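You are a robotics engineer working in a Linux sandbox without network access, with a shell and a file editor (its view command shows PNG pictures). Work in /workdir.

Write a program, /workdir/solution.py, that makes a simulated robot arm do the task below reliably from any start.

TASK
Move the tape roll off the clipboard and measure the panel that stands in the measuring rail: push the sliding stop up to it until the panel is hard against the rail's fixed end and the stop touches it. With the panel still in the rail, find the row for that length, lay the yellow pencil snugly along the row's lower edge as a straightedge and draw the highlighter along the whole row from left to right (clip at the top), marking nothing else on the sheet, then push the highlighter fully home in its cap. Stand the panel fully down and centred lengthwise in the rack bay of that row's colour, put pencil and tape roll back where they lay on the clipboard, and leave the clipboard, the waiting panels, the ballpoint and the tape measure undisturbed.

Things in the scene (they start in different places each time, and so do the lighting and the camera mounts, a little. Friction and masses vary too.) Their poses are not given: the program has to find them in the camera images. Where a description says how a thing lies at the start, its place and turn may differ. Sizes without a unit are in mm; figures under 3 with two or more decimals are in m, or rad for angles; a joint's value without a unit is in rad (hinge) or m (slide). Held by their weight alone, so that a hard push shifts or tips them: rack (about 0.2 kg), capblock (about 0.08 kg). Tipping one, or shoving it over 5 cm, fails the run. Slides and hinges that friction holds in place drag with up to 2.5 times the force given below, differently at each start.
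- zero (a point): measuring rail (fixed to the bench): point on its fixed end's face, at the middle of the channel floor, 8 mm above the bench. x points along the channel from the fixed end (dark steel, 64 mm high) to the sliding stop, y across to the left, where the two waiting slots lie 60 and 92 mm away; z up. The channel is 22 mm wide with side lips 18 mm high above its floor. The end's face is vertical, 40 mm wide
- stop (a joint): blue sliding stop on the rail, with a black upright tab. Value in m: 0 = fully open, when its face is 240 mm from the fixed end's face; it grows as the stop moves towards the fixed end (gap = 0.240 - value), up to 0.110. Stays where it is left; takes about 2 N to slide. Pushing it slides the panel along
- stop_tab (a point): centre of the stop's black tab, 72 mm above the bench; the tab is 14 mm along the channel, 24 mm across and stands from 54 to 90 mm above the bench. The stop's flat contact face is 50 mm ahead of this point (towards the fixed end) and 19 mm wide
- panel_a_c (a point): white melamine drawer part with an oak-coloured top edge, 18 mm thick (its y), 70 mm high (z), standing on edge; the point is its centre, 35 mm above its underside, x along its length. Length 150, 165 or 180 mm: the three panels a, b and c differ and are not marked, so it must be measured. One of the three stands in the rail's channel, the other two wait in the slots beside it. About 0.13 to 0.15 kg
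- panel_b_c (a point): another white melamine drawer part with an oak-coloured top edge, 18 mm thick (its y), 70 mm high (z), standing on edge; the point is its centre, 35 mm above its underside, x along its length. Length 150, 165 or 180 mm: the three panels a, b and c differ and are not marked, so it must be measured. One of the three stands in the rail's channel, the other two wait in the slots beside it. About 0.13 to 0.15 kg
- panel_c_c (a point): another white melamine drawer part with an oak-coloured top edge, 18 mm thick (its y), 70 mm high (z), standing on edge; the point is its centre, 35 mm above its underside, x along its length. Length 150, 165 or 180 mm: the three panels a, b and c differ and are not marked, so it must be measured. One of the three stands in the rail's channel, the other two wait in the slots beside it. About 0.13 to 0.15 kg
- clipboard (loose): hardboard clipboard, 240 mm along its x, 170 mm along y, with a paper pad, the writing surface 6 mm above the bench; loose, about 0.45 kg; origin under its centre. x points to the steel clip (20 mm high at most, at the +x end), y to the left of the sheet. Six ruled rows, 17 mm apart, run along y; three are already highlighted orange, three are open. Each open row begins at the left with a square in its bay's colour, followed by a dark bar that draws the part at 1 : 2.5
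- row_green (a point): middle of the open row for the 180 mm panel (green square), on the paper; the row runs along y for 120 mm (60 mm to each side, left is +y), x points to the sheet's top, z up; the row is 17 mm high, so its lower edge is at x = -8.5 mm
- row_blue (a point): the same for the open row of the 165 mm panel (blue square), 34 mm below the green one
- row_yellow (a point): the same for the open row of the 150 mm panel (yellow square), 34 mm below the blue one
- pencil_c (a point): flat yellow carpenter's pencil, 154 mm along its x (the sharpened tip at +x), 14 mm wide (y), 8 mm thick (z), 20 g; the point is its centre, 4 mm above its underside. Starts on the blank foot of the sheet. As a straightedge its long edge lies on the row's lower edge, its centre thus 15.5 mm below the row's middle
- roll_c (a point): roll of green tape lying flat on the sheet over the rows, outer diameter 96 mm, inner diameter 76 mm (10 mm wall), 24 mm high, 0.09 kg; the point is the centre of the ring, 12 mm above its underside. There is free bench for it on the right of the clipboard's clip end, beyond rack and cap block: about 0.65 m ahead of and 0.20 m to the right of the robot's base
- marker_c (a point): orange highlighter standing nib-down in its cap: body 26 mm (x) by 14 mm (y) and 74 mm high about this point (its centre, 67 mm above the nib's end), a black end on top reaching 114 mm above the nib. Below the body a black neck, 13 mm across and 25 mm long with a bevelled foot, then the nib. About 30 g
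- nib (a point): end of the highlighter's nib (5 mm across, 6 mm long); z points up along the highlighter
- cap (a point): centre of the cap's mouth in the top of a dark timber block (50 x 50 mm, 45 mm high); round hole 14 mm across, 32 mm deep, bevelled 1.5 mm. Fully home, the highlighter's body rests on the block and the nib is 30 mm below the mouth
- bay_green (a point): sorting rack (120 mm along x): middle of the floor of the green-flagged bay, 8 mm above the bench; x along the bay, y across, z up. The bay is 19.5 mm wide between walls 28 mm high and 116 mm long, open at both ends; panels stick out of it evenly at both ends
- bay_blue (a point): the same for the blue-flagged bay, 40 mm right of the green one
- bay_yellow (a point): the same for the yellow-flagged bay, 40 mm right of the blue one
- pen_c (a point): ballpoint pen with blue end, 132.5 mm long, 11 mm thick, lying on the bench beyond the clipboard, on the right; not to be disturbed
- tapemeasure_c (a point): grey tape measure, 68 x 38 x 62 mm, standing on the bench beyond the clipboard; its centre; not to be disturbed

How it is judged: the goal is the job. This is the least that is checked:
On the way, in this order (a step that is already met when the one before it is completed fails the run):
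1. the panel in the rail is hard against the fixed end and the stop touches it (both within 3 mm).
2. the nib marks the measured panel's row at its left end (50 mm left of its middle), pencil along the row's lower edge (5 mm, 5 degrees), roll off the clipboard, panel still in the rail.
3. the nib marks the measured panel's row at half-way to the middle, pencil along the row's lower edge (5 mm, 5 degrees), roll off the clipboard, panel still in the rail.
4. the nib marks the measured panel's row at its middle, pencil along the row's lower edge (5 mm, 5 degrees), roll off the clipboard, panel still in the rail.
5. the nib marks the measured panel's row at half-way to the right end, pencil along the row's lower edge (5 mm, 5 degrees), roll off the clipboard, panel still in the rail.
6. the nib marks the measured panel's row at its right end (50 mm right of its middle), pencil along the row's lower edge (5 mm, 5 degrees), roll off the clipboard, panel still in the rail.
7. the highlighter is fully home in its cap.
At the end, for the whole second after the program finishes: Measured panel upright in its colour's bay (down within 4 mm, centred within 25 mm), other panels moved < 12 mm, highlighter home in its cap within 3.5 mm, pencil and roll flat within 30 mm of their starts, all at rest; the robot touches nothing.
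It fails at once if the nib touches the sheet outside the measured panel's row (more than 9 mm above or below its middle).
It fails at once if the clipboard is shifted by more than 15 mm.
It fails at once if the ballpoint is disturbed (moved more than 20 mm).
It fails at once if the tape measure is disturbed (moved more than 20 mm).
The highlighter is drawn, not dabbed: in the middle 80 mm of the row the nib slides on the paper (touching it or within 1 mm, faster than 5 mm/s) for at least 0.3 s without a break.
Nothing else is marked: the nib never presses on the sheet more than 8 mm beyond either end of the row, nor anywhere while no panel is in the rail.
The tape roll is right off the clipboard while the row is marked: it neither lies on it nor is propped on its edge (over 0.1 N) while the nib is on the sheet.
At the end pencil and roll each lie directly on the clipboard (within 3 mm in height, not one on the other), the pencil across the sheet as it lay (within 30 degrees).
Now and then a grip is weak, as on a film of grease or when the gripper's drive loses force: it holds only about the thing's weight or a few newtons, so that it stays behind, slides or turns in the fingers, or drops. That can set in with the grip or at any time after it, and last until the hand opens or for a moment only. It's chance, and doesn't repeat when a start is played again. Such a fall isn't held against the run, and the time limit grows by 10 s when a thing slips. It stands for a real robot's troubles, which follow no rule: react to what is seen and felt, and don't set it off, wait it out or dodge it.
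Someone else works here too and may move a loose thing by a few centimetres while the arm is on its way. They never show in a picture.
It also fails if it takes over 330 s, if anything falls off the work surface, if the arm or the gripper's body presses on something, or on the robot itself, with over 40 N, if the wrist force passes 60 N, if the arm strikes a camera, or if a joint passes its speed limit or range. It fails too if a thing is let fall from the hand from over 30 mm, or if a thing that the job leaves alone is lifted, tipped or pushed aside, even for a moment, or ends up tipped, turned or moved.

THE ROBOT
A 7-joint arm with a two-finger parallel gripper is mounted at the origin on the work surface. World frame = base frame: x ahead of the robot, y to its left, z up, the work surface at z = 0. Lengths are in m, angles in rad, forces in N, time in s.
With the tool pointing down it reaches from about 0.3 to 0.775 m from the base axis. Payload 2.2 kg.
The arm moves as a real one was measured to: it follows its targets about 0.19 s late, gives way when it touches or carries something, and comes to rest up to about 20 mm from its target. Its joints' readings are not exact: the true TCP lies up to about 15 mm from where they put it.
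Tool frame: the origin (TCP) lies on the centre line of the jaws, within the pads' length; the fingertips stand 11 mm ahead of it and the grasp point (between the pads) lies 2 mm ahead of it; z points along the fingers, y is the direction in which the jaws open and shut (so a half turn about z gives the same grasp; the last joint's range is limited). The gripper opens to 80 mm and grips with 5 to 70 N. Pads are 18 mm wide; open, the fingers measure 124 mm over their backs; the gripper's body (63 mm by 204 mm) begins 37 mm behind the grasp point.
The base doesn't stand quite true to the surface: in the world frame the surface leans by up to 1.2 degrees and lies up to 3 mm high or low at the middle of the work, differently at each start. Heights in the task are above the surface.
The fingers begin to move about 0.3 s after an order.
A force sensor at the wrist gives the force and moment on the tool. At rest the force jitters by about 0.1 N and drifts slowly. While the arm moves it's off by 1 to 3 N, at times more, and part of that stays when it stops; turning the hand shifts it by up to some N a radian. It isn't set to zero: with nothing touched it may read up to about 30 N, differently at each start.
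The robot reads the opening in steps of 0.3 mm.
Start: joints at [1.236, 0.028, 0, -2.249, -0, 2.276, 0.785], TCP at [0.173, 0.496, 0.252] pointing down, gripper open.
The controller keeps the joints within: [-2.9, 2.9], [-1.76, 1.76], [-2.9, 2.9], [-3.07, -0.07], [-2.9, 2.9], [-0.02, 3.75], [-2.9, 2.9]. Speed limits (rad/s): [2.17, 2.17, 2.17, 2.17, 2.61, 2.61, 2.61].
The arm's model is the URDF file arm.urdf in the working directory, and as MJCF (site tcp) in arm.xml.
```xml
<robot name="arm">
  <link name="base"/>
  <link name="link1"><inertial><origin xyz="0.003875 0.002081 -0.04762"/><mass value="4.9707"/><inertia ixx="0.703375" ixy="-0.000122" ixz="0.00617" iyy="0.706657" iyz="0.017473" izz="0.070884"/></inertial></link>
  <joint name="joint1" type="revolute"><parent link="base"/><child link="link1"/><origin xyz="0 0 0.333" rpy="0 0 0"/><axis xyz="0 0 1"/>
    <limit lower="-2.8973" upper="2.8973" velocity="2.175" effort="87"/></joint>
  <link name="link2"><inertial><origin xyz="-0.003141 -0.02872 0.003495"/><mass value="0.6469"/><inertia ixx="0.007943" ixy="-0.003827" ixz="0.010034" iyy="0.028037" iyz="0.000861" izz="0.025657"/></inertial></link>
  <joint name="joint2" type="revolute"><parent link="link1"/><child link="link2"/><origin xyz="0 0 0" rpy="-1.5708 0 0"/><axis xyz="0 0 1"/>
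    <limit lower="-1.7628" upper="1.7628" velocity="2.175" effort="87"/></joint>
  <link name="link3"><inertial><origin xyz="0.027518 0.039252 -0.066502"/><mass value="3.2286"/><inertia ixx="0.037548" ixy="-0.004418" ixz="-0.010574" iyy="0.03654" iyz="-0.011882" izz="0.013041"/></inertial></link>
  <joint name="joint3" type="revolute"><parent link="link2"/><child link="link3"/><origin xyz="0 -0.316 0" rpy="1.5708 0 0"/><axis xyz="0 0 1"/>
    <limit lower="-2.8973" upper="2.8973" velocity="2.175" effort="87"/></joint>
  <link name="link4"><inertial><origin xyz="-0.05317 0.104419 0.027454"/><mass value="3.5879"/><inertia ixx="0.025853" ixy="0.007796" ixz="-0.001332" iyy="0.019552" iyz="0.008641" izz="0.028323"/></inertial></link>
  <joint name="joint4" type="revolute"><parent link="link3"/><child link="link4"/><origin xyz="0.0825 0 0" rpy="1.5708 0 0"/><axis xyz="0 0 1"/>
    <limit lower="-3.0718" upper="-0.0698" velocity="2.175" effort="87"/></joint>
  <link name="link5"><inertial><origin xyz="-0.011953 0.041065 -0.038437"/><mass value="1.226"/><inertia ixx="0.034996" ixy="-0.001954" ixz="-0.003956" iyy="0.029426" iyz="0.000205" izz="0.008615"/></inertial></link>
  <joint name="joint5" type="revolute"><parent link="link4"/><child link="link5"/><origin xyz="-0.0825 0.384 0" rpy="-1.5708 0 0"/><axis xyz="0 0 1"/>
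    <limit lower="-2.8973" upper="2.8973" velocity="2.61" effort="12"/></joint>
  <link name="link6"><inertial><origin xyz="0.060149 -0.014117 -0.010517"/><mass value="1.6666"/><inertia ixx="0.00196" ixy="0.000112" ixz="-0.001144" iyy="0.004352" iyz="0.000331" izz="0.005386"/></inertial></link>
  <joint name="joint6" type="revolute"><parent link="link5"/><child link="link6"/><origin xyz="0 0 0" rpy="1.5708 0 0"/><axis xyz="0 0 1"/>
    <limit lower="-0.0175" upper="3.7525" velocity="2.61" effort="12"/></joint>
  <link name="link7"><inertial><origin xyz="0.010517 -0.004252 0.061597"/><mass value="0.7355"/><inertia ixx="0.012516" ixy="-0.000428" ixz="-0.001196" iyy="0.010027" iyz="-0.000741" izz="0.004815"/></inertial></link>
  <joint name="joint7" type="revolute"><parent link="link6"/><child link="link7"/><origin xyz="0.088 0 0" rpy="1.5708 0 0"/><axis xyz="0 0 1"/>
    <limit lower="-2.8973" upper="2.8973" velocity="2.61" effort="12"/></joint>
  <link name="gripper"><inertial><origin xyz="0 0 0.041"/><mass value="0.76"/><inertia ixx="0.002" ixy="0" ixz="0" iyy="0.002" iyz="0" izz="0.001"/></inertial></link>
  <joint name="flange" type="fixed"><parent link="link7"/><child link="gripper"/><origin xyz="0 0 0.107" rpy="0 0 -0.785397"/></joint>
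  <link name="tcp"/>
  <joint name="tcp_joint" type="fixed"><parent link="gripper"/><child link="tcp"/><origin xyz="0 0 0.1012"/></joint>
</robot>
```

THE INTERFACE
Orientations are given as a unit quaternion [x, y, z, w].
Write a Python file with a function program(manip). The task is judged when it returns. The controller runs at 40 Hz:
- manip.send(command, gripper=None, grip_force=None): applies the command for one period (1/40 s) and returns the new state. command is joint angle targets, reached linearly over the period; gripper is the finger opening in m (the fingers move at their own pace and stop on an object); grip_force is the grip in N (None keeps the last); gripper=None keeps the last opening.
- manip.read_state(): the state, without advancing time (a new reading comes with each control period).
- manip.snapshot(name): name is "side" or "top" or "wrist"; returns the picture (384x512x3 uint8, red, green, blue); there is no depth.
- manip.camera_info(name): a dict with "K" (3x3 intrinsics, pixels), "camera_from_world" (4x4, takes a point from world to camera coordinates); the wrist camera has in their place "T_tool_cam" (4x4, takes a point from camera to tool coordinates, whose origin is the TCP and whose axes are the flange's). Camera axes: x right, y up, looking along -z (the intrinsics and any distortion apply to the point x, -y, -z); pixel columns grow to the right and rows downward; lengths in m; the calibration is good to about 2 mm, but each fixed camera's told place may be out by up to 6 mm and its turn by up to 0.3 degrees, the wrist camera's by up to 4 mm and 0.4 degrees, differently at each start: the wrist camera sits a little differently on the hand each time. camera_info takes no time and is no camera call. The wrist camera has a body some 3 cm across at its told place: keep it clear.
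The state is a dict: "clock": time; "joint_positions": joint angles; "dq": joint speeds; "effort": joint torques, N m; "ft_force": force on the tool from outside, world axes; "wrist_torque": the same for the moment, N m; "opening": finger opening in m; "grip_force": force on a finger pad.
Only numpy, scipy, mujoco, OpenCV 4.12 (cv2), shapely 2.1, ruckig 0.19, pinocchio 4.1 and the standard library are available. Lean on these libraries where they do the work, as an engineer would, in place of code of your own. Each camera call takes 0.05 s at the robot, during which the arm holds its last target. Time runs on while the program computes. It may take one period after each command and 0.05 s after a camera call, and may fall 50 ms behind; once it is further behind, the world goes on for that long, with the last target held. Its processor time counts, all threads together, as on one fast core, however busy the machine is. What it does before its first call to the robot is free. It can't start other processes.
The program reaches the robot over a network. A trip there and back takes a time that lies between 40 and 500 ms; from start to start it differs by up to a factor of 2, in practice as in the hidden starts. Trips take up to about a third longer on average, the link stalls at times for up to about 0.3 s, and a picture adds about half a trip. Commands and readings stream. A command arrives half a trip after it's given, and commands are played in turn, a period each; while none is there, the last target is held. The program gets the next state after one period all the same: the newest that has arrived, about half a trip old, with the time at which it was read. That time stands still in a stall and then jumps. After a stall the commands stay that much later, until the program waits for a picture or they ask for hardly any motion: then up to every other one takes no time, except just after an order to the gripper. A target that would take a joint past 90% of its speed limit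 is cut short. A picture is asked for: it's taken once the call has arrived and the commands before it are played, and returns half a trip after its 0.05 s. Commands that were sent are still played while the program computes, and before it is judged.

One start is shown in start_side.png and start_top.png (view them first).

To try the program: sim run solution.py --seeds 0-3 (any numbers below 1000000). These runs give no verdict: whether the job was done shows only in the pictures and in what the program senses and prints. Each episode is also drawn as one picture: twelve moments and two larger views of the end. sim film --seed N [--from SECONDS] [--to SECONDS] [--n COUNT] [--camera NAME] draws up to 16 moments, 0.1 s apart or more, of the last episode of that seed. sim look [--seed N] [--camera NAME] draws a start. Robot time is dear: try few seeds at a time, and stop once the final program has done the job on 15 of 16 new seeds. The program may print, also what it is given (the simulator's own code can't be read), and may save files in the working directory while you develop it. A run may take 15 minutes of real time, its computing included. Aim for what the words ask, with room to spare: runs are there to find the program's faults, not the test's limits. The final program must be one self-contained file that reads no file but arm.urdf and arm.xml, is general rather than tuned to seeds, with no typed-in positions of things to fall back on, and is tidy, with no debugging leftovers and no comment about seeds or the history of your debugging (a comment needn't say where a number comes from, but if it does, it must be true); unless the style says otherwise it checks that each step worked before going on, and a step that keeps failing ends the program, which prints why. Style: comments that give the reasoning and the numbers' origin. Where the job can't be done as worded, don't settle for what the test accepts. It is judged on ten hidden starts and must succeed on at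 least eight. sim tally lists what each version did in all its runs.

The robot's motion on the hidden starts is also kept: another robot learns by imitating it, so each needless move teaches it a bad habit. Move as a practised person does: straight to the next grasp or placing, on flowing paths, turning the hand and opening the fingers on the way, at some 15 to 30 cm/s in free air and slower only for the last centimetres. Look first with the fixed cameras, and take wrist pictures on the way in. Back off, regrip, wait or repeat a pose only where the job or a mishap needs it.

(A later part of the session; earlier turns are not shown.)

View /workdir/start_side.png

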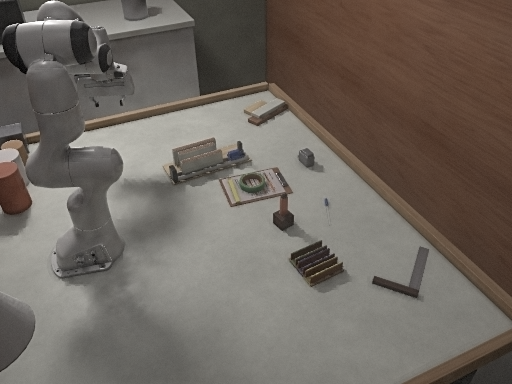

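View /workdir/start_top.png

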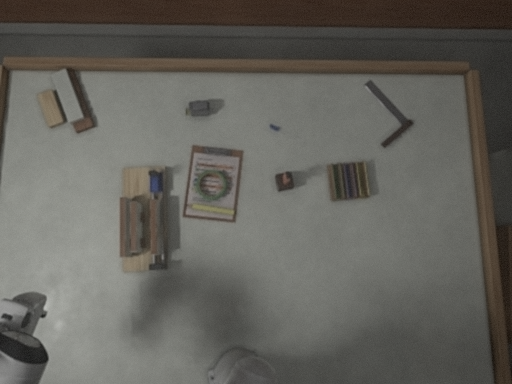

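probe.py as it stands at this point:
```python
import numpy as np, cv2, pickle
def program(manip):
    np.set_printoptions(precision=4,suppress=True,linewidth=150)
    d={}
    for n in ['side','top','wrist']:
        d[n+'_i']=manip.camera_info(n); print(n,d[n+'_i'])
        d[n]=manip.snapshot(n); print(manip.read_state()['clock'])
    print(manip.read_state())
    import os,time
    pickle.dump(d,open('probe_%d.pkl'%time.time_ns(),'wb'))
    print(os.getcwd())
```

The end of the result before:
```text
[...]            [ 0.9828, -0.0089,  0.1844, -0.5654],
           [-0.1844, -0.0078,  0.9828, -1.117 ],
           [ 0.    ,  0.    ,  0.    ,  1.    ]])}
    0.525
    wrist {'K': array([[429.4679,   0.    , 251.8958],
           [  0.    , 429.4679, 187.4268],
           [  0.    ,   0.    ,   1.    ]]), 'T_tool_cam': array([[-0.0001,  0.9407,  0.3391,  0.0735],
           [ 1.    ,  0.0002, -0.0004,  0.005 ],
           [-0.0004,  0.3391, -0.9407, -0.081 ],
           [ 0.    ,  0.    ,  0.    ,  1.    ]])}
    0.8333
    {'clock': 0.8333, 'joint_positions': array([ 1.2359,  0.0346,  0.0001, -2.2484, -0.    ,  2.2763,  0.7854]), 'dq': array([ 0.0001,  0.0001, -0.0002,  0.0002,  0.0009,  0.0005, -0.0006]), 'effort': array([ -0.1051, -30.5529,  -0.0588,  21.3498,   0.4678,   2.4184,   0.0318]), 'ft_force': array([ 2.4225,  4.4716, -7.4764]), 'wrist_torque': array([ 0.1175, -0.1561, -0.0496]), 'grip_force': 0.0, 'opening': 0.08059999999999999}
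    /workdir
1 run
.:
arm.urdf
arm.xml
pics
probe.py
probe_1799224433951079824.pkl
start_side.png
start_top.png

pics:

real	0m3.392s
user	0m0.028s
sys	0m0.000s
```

```bash
cd /workdir; for s in 1 2 3 4 5 6 7 8; do sim look --seed $s; done; ls pics; sim look --seed 0 --camera wrist
```

```text
picture: /workdir/pics/look_1.png
picture: /workdir/pics/look_2.png
picture: /workdir/pics/look_3.png
picture: /workdir/pics/look_4.png
picture: /workdir/pics/look_5.png
picture: /workdir/pics/look_6.png
picture: /workdir/pics/look_7.png
picture: /workdir/pics/look_8.png
look_1.png
look_2.png
look_3.png
look_4.png
look_5.png
look_6.png
look_7.png
look_8.png
picture: /workdir/pics/look_9.png
```

View /workdir/pics/look_1.png

View /workdir/pics/look_9.png

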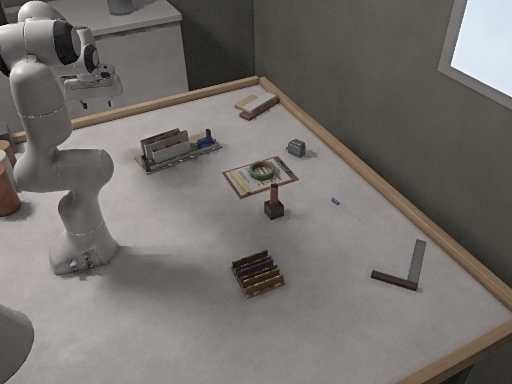

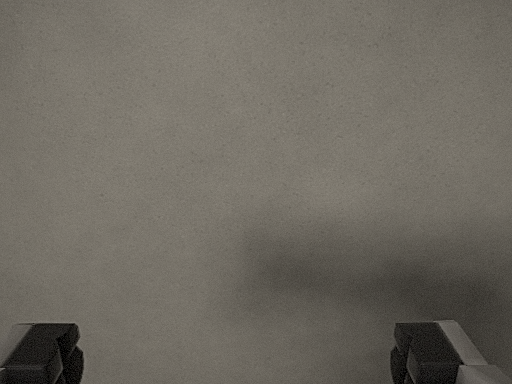

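```bash
cd /workdir; mkdir -p dev; rm pics/*; for s in $(seq 0 23); do f=$(sim look --seed $s --camera top | sed 's/picture: //'); cp $f dev/top_$s.png; done; python3 -c "
import cv2,numpy as np
ims=[cv2.imread(f'dev/top_{s}.png')[70:310,70:430] for s in range(24)]
for k in range(2):
  cv2.imwrite(f'dev/m{k}.png',cv2.resize(np.vstack([np.hstack(ims[k*12+i*4:k*12+i*4+4]) for i in range(3)]),None,fx=1.35,fy=1.35,interpolation=cv2.INTER_CUBIC))
"
```

View /workdir/dev/m0.png

View /workdir/dev/m1.png

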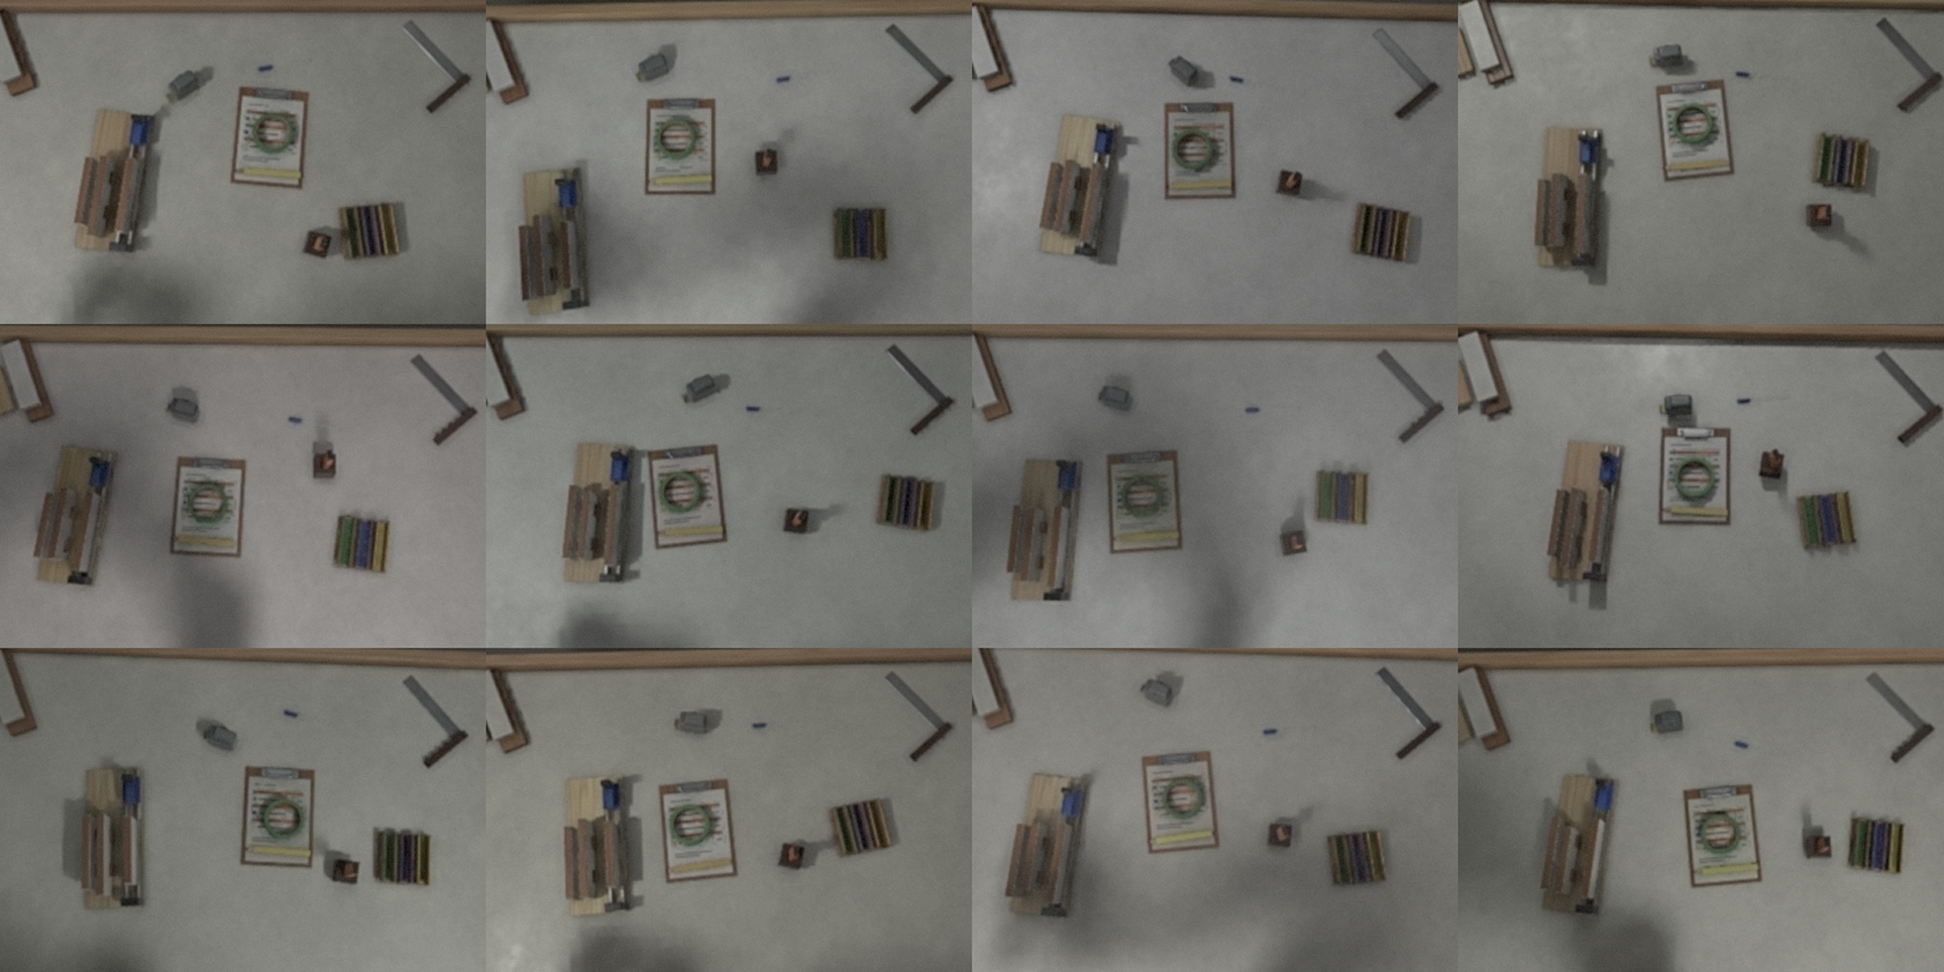

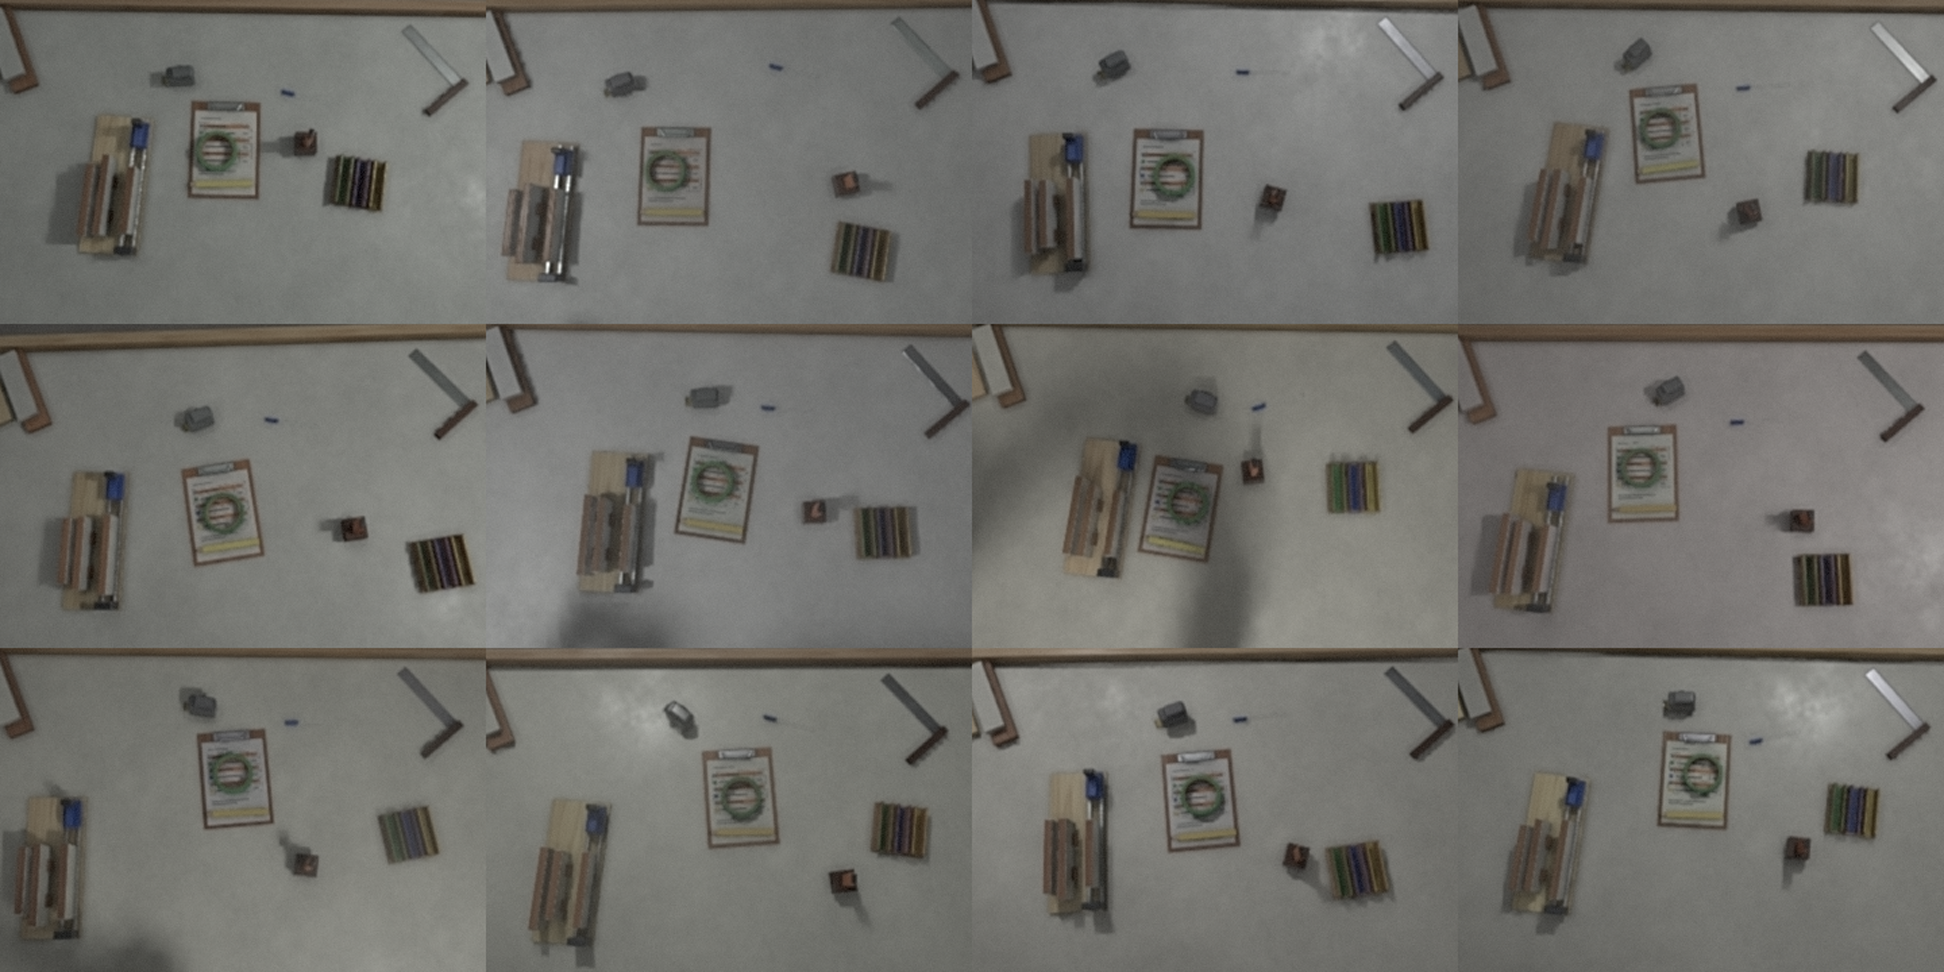

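```bash
cd /workdir; mv probe_*.pkl dev/probe0.pkl; cat > dev/a.py <<'E'
import pickle,numpy as np,cv2
d=pickle.load(open('dev/probe0.pkl','rb'))
K=d['top_i']['K'];T=np.linalg.inv(d['top_i']['camera_from_world'])
def bp(u,v,z):
    r=T[:3,:3]@np.array([(u-K[0,2])/K[0,0],-(v-K[1,2])/K[1,1],-1]);return T[:3,3]+r*(z-T[2,3])/r[2]
for n,(u,v,z) in dict(stop=(141,130,.04),zero=(122,243,.06),clip=(270,137,0),cap=(318,243,.045),rack=(370,230,.02)).items():
    print(n,bp(u/1.35+70,v/1.35+70,z))
print(T, np.linalg.inv(d['side_i']['camera_from_world']))
cv2.imwrite('dev/v.png',np.vstack([cv2.resize(d['top'][100:280,100:400,::-1],None,fx=4,fy=4,interpolation=cv2.INTER_CUBIC),cv2.resize(d['side'][120:300,110:410,::-1],None,fx=4,fy=4,interpolation=cv2.INTER_CUBIC)]))
E
python3 dev/a.py
```

View /workdir/dev/v.png

```text
stop [0.65834388 0.21251442 0.04      ]
zero [0.39543831 0.24180134 0.06      ]
clip [ 0.64850029 -0.09096648  0.        ]
cap [ 0.39268348 -0.19318809  0.045     ]
rack [ 0.42217971 -0.31613284  0.02      ]
[[-0.00729689  0.98281962 -0.18442439  0.3493842 ]
 [-0.99992966 -0.00889587 -0.00784419 -0.05225904]
 [-0.00935004  0.18435418  0.9828154   1.20164092]
 [ 0.          0.          0.          1.        ]] [[ 9.04872958e-01  2.61355851e-01 -3.36003049e-01  3.45844266e-02]
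 [-4.25680353e-01  5.57566514e-01 -7.12682131e-01 -1.15667601e+00]
 [ 1.08040346e-03  7.87916685e-01  6.15780911e-01  1.04149916e+00]
 [ 0.00000000e+00  0.00000000e+00  0.00000000e+00  1.00000000e+00]]
```

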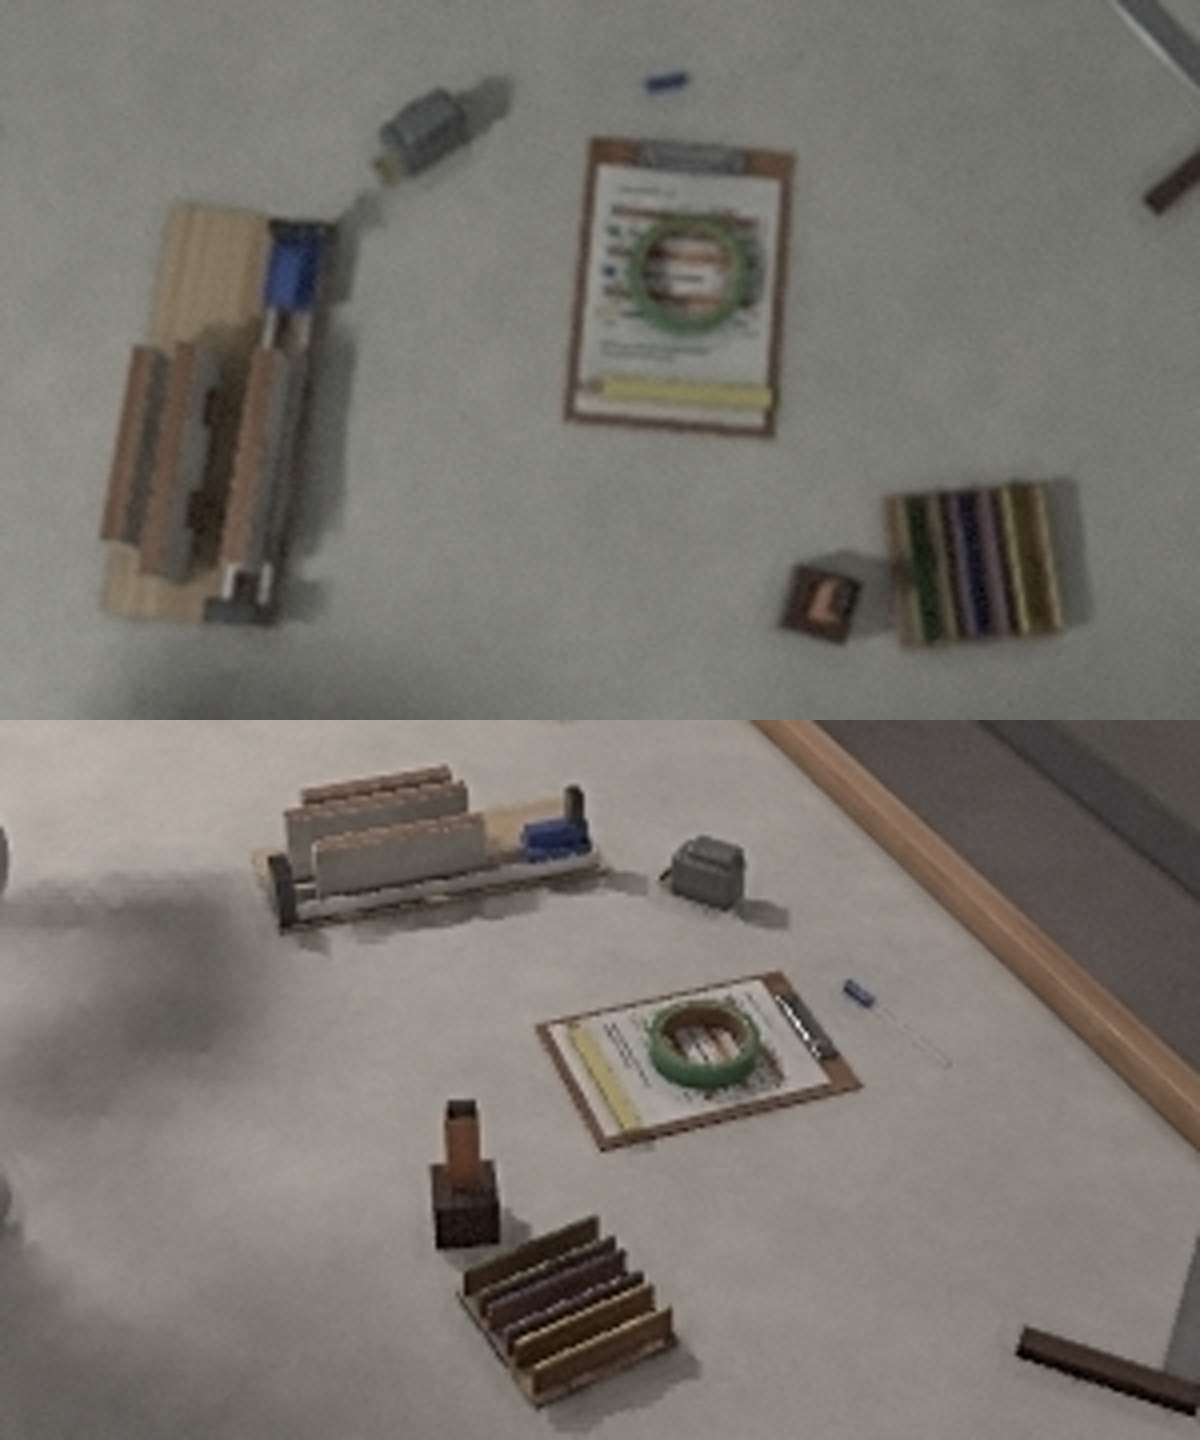

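```bash
cd /workdir; cat > dev/kin.py <<'E'
import numpy as np, cv2, pickle, mujoco, time
from scipy.spatial.transform import Rotation as Rot
M=mujoco.MjModel.from_xml_path('arm.xml');D=mujoco.MjData(M)
def fk(q):
    D.qpos[:]=q;mujoco.mj_kinematics(M,D);mujoco.mj_comPos(M,D)
    T=np.eye(4);T[:3,:3]=D.site_xmat[0].reshape(3,3);T[:3,3]=D.site_xpos[0]
    J=np.zeros((6,7));mujoco.mj_jacSite(M,D,J[:3],J[3:],0);return T,J
def down(yaw): return Rot.from_euler('z',yaw).as_matrix()@np.diag([1,-1,-1.])
def ik(p,R,q):
    q=q.copy()
    for i in range(5):
        T,J=fk(q);e=np.r_[p-T[:3,3],Rot.from_matrix(R@T[:3,:3].T).as_rotvec()]
        q+=np.linalg.solve(np.vstack([J,np.eye(7)[2]]),np.r_[e,-q[2]])
    return q
E
cat dev/kin.py > probe.py; cat >> probe.py <<'E'
def program(manip):
    log=[];pics=[];S={}
    S['q']=manip.read_state()['joint_positions'].copy();T,_=fk(S['q']);S['p']=T[:3,3];S['y']=np.arctan2(T[1,0],T[0,0])
    def send(g=None):
        s=manip.send(S['q'],g);log.append((S['q'].copy(),s))
    def go(p,y,dur,hold=1.,g=None):
        p0,y0=S['p'],S['y'];n=int(dur*40)
        for i in range(1,n+1):
            t=i/n;s=t**3*(10-15*t+6*t*t);S['p']=p0+(np.array(p)-p0)*s;S['y']=y0+(y-y0)*s
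            S['q']=ik(S['p'],down(S['y']),S['q']);send(g)
        for i in range(int(hold*40)):send()
    def snap(n='wrist'):
        a=manip.read_state();im=manip.snapshot(n);pics.append((n,im,a,manip.read_state(),len(log)))
    snap('top');snap('side');snap()
    go([.52,.24,.25],0,2);snap()
    go([.66,.21,.15],0,1.5,g=.04);snap()
    go([.45,.24,.15],0,1.5,g=.02);snap()
    go([.62,-.09,.2],0,2,g=0);snap()
    go([.62,-.09,.1],0,1,g=.04);snap()
    go([.58,-.09,.1],1.5,2);snap()
    go([.55,-.09,.22],0,2,0)
    go([.39,-.19,.2],0,1.5);snap()
    go([.42,-.32,.2],0,1.5);snap()
    go([.42,-.36,.15],0,1.);snap()
    go([.42,-.36,.2],0,1.,0)
    go([.55,0,.2],0,2.)
    for d in ([.02,0,0],[-.02,0,0],[0,.02,0],[0,-.02,0],[0,0,.02],[0,0,-.02]):
        go(S['p']+d,0,2,.5)
    pickle.dump((log,pics,{n:manip.camera_info(n) for n in ['top','side','wrist']}),open('dev/ex0.pkl','wb'))
E
sim run probe.py --seeds 0; python3 -c "
import pickle,cv2,numpy as np
log,pics,ci=pickle.load(open('dev/ex0.pkl','rb'))
ims=[p[1][...,::-1] for p in pics[3:]]
cv2.imwrite('dev/v.png',cv2.resize(np.vstack([np.hstack(ims[i*3:i*3+3]) for i in range(3)]),None,fx=1.3,fy=1.3,interpolation=cv2.INTER_CUBIC))
"
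```

View /workdir/dev/v.png

```text
seed 0: ran (49.22 s, 0.05 s of it while the program computed)
  peaks (forces smoothed over 0.04 s; joint_speed as a share of its limit): {'wrist_N': 1.39, 'joint_speed': 0.52}
seed 0 drawn, picture: /workdir/pics/film_2_0.png
1 run
```

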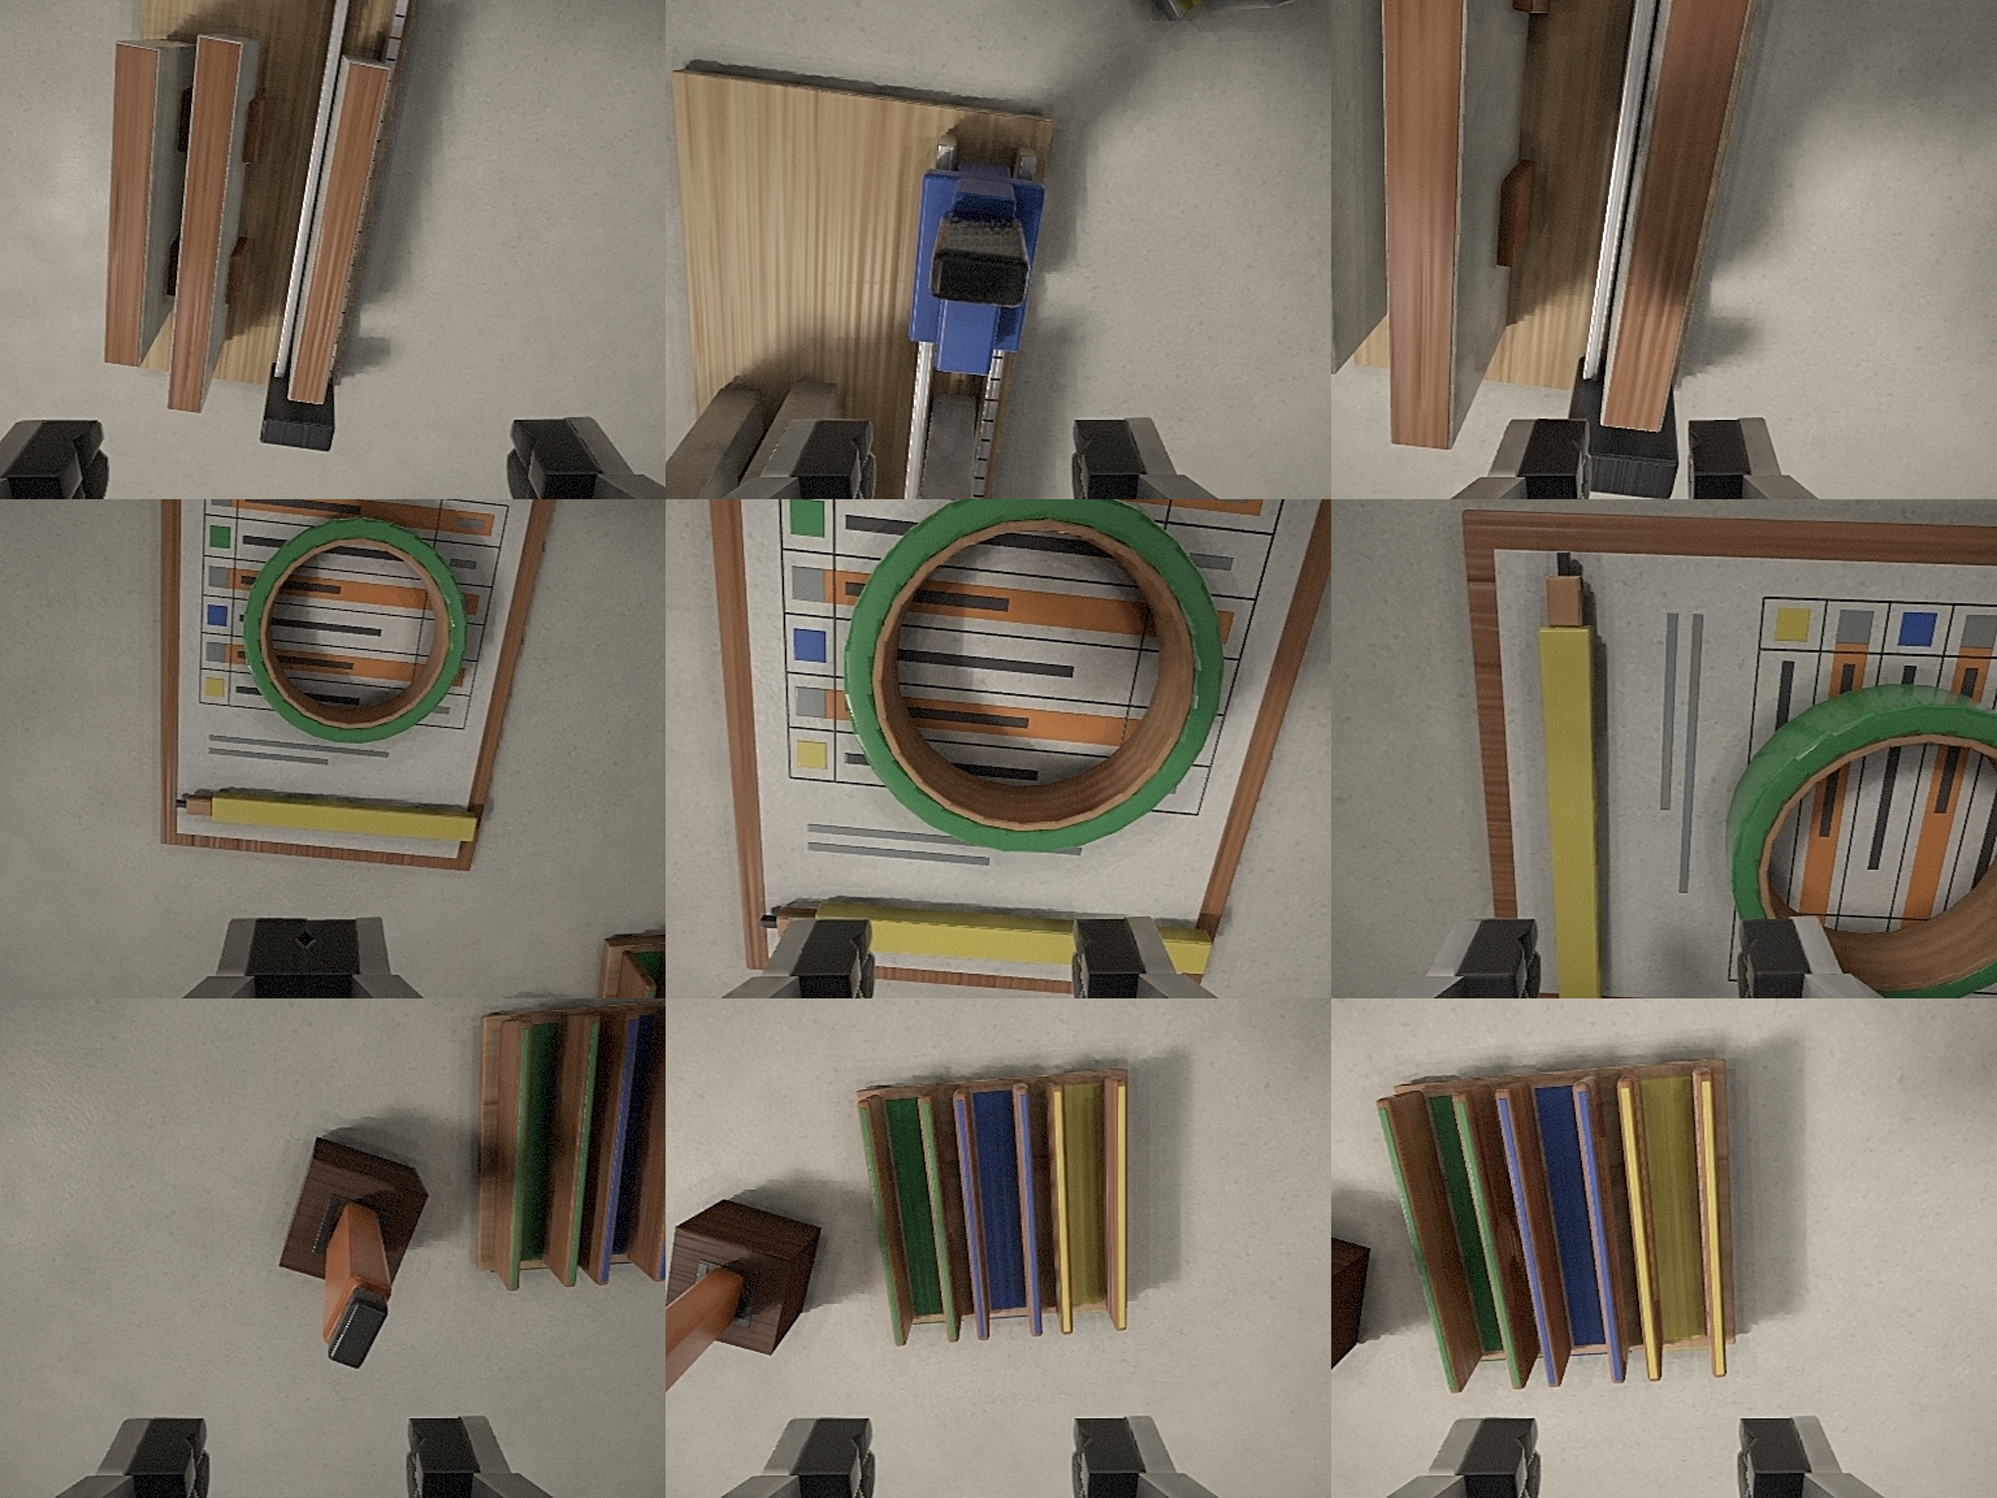

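```bash
cd /workdir; cat > dev/plot.py <<'E'
import numpy as np,cv2
def plot(rows,fn='dev/v.png',W=1800,H=230):
    out=[]
    cols=[(0,0,220),(0,150,0),(220,0,0),(0,0,0),(200,0,200),(0,160,200),(200,160,0)]
    for name,t,Y in rows:
        Y=np.asarray(Y).reshape(len(t),-1);t=np.asarray(t);im=np.full((H,W,3),255,np.uint8);lo,hi=np.nanmin(Y),np.nanmax(Y)+1e-9
        X=lambda t_:60+(t_-t[0])/(t[-1]-t[0])*(W-70);Z=lambda y:H-15-(y-lo)/(hi-lo)*(H-25)
        st=10**np.floor(np.log10((hi-lo)/2));st*=2 if (hi-lo)/st>10 else 1
        for y in np.arange(np.ceil(lo/st)*st,hi,st):
            cv2.line(im,(60,int(Z(y))),(W,int(Z(y))),(220,220,220));cv2.putText(im,'%.4g'%round(y,6),(2,int(Z(y))+4),0,.4,(0,0,0))
        for x in np.arange(np.ceil(t[0]),t[-1],max(1,int((t[-1]-t[0])/30))):
            cv2.line(im,(int(X(x)),0),(int(X(x)),H),(220,220,220));cv2.putText(im,'%d'%x,(int(X(x)),H-2),0,.4,(0,0,0))
        for k in range(Y.shape[1]):cv2.polylines(im,[np.c_[X(t),Z(Y[:,k])].astype(np.int32)],False,cols[k%7],1,cv2.LINE_AA)
        cv2.putText(im,name,(70,15),0,.55,(0,0,0));out.append(im)
    cv2.imwrite(fn,np.vstack(out))
E
cat > dev/a.py <<'E'
from kin import *;from plot import plot
np.set_printoptions(precision=3,suppress=True,linewidth=150)
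log,pics,ci=pickle.load(open('dev/ex0.pkl','rb'))
t=np.array([s['clock'] for c,s in log]);C=np.array([c for c,s in log]);Q=np.array([s['joint_positions'] for c,s in log]);E=np.array([s['effort'] for c,s in log]);F=np.array([s['ft_force'] for c,s in log]);dq=np.array([s['dq'] for c,s in log])
P=np.array([fk(q)[0][:3,3] for q in Q]);Pc=np.array([fk(q)[0][:3,3] for q in C])
def grav(q):
    D.qpos[:]=q;D.qvel[:]=0;mujoco.mj_forward(M,D);return D.qfrc_bias.copy()
G=np.array([grav(q) for q in Q])
for n,im,a,b,k in pics:print(n,a['clock'],b['clock'],t[k-1] if k else 0,t[min(k,len(t)-1)],(C[k-1]-b['joint_positions'])*1e3,(Pc[k-1]-fk(b['joint_positions'])[0][:3,3])*1e3)
k=-600
plot([('perr',t,np.clip(Pc-P,-.03,.03)*1e3),('qerr',t,np.clip(C-Q,-.04,.04)*1e3),('eff-g',t,E-G),('F',t,F-F[0]),('small',t[k:],np.c_[P[k:]-Pc[k],Pc[k:]-Pc[k]]*1e3),('qerr',t[k:],(C-Q)[k:]*1e3),('e',t[k:],(E-G)[k:])])
print(np.unique(np.round(np.diff(t),3),return_counts=True))
E
python3 dev/a.py
```

View /workdir/dev/v.png

```text
top 0.0 0.2 0 0.8667 [-1235.893   144.167    -0.105    46.797    -0.012   103.982     0.01 ] [ 377.634 -495.458  -48.691]
side 0.2 0.525 0 0.8667 [-1235.922   144.18     -0.098    46.797    -0.032   103.965     0.034] [ 377.645 -495.467  -48.7  ]
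wrist 0.525 0.8333 0 0.8667 [-1235.89    144.189    -0.102    46.804    -0.      103.994    -0.007] [ 377.632 -495.454  -48.699]
wrist 3.8333 4.15 3.8333 4.175 [-16.489   2.753  18.787  25.575   0.004 -36.377  22.224] [1.263 2.171 6.406]
wrist 6.6417 6.925 6.6417 6.95 [-18.997   4.202  18.771  24.383  -0.004 -26.147 -24.207] [3.305 0.437 5.352]
wrist 9.4 9.7583 9.4 9.7833 [  0.818 -36.011   3.121 -29.302  -0.007  14.269  22.945] [-4.842 -0.183  8.85 ]
wrist 12.75 13.0333 12.75 13.0833 [-15.774   4.167  14.131  26.707   0.007 -37.104 -23.577] [ 2.235 -1.254  5.596]
wrist 15.0167 15.35 15.0167 15.375 [-15.759  -6.984  14.17    4.324  -0.027   2.858 -23.567] [ 4.106 -1.137  6.249]
wrist 18.3333 18.7 18.3333 18.7333 [-18.859 -38.607  14.137 -36.228  -0.021  15.851 -25.846] [-5.169 -1.392 10.682]
wrist 23.2 23.4667 23.2 23.5083 [-19.843 -37.27   14.141 -25.881  -0.012  12.593 -25.571] [-4.923 -0.606  7.284]
wrist 25.9833 26.325 25.9833 26.3417 [-19.116   0.856  14.145  22.949  -0.001 -36.859 -25.097] [ 0.374 -3.34   5.572]
wrist 28.3333 28.7417 28.3333 28.7667 [-18.367   1.05   14.141  11.13   -0.006   2.376 -24.787] [ 2.936 -5.001  3.882]
(array([0.   , 0.008, 0.017, 0.025, 0.033, 0.042, 0.05 , 0.058, 0.067, 0.075, 0.1  , 0.117, 0.125, 0.15 , 0.158, 0.175, 0.183, 0.2  , 0.208, 0.225,
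       0.308, 0.333, 0.342, 0.358, 0.383, 0.4  , 0.433]), array([  91,  112,  232, 1031,  133,   67,   43,   24,    3,    2,    2,    1,    1,    1,    1,    1,    1,    1,    2,    1,    2,    1,    1,
          2,    1,    1,    1]))
```

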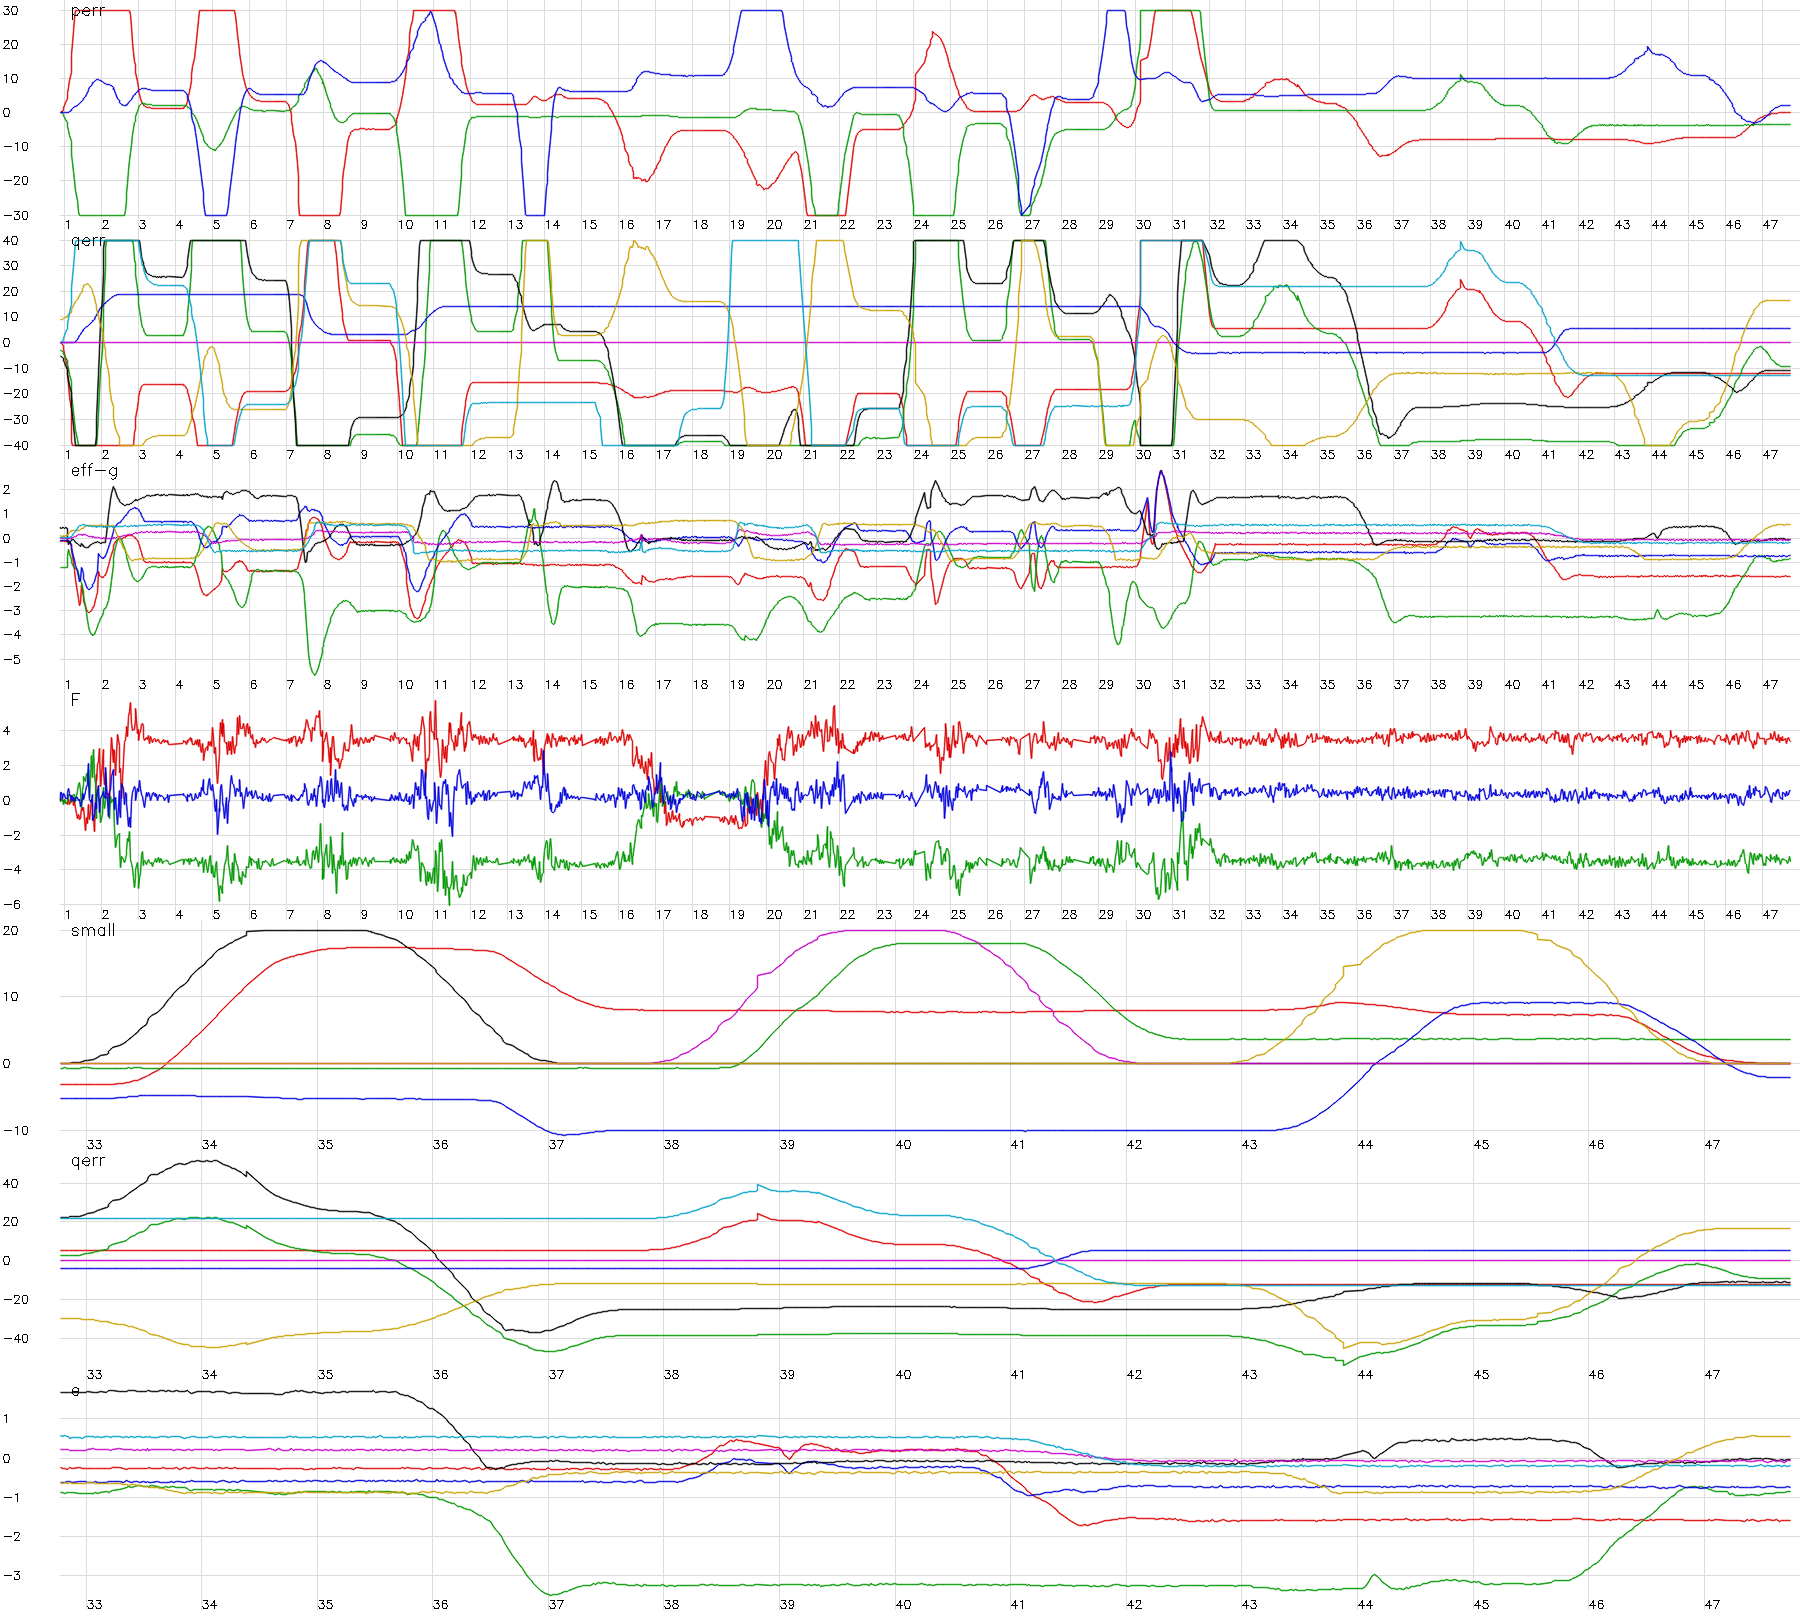

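```bash
cd /workdir; cat > dev/b.py <<'E'
exec(open('dev/a.py').read().split('for n,im')[0])
m=np.zeros(len(t),bool)
for i in range(20,len(t)): m[i]=np.abs(C[i]-C[i-20]).max()<1e-5 and np.abs(dq[i]).max()<.004
print(m.sum())
from scipy.optimize import least_squares
Js=np.array([fk(q)[1] for q in Q])
def res(x,m=m):
    J=Js[m].copy();r=np.einsum('ij,j->ij',Js[m][:,:,0]*0+1,np.ones(6))
    zs=np.array([fk(q)[0][:3,2] for q in Q[m]])*x[16]
    J[:,:3]+=np.cross(J[:,3:].transpose(0,2,1),zs[:,None]).transpose(0,2,1)
    e=(C-Q)[m];Kx=np.r_[[x[7]]*3,[x[8]]*3]
    tau=e*x[:7]+np.einsum('nij,ni->nj',J,Kx*np.einsum('nij,nj->ni',J,e))+x[9:16]+np.einsum('nj,->nj',Js[m][:,2],x[17])
    return (tau-(E-G)[m])
r=least_squares(lambda x:res(x).ravel(),np.r_[40,30,50,25,35,25,10,750,15,np.zeros(7),0,0]);print(r.x,res(r.x).std(0))
E
python3 dev/b.py
```

```text
178
[ 38.607  27.814  53.595  24.241 289.209  24.624   9.448 422.008  15.722  -0.355   0.286  -0.262  -0.293  -0.006  -0.141   0.018  -0.11    0.282] [0.071 0.06  0.033 0.062 0.017 0.027 0.011]
```

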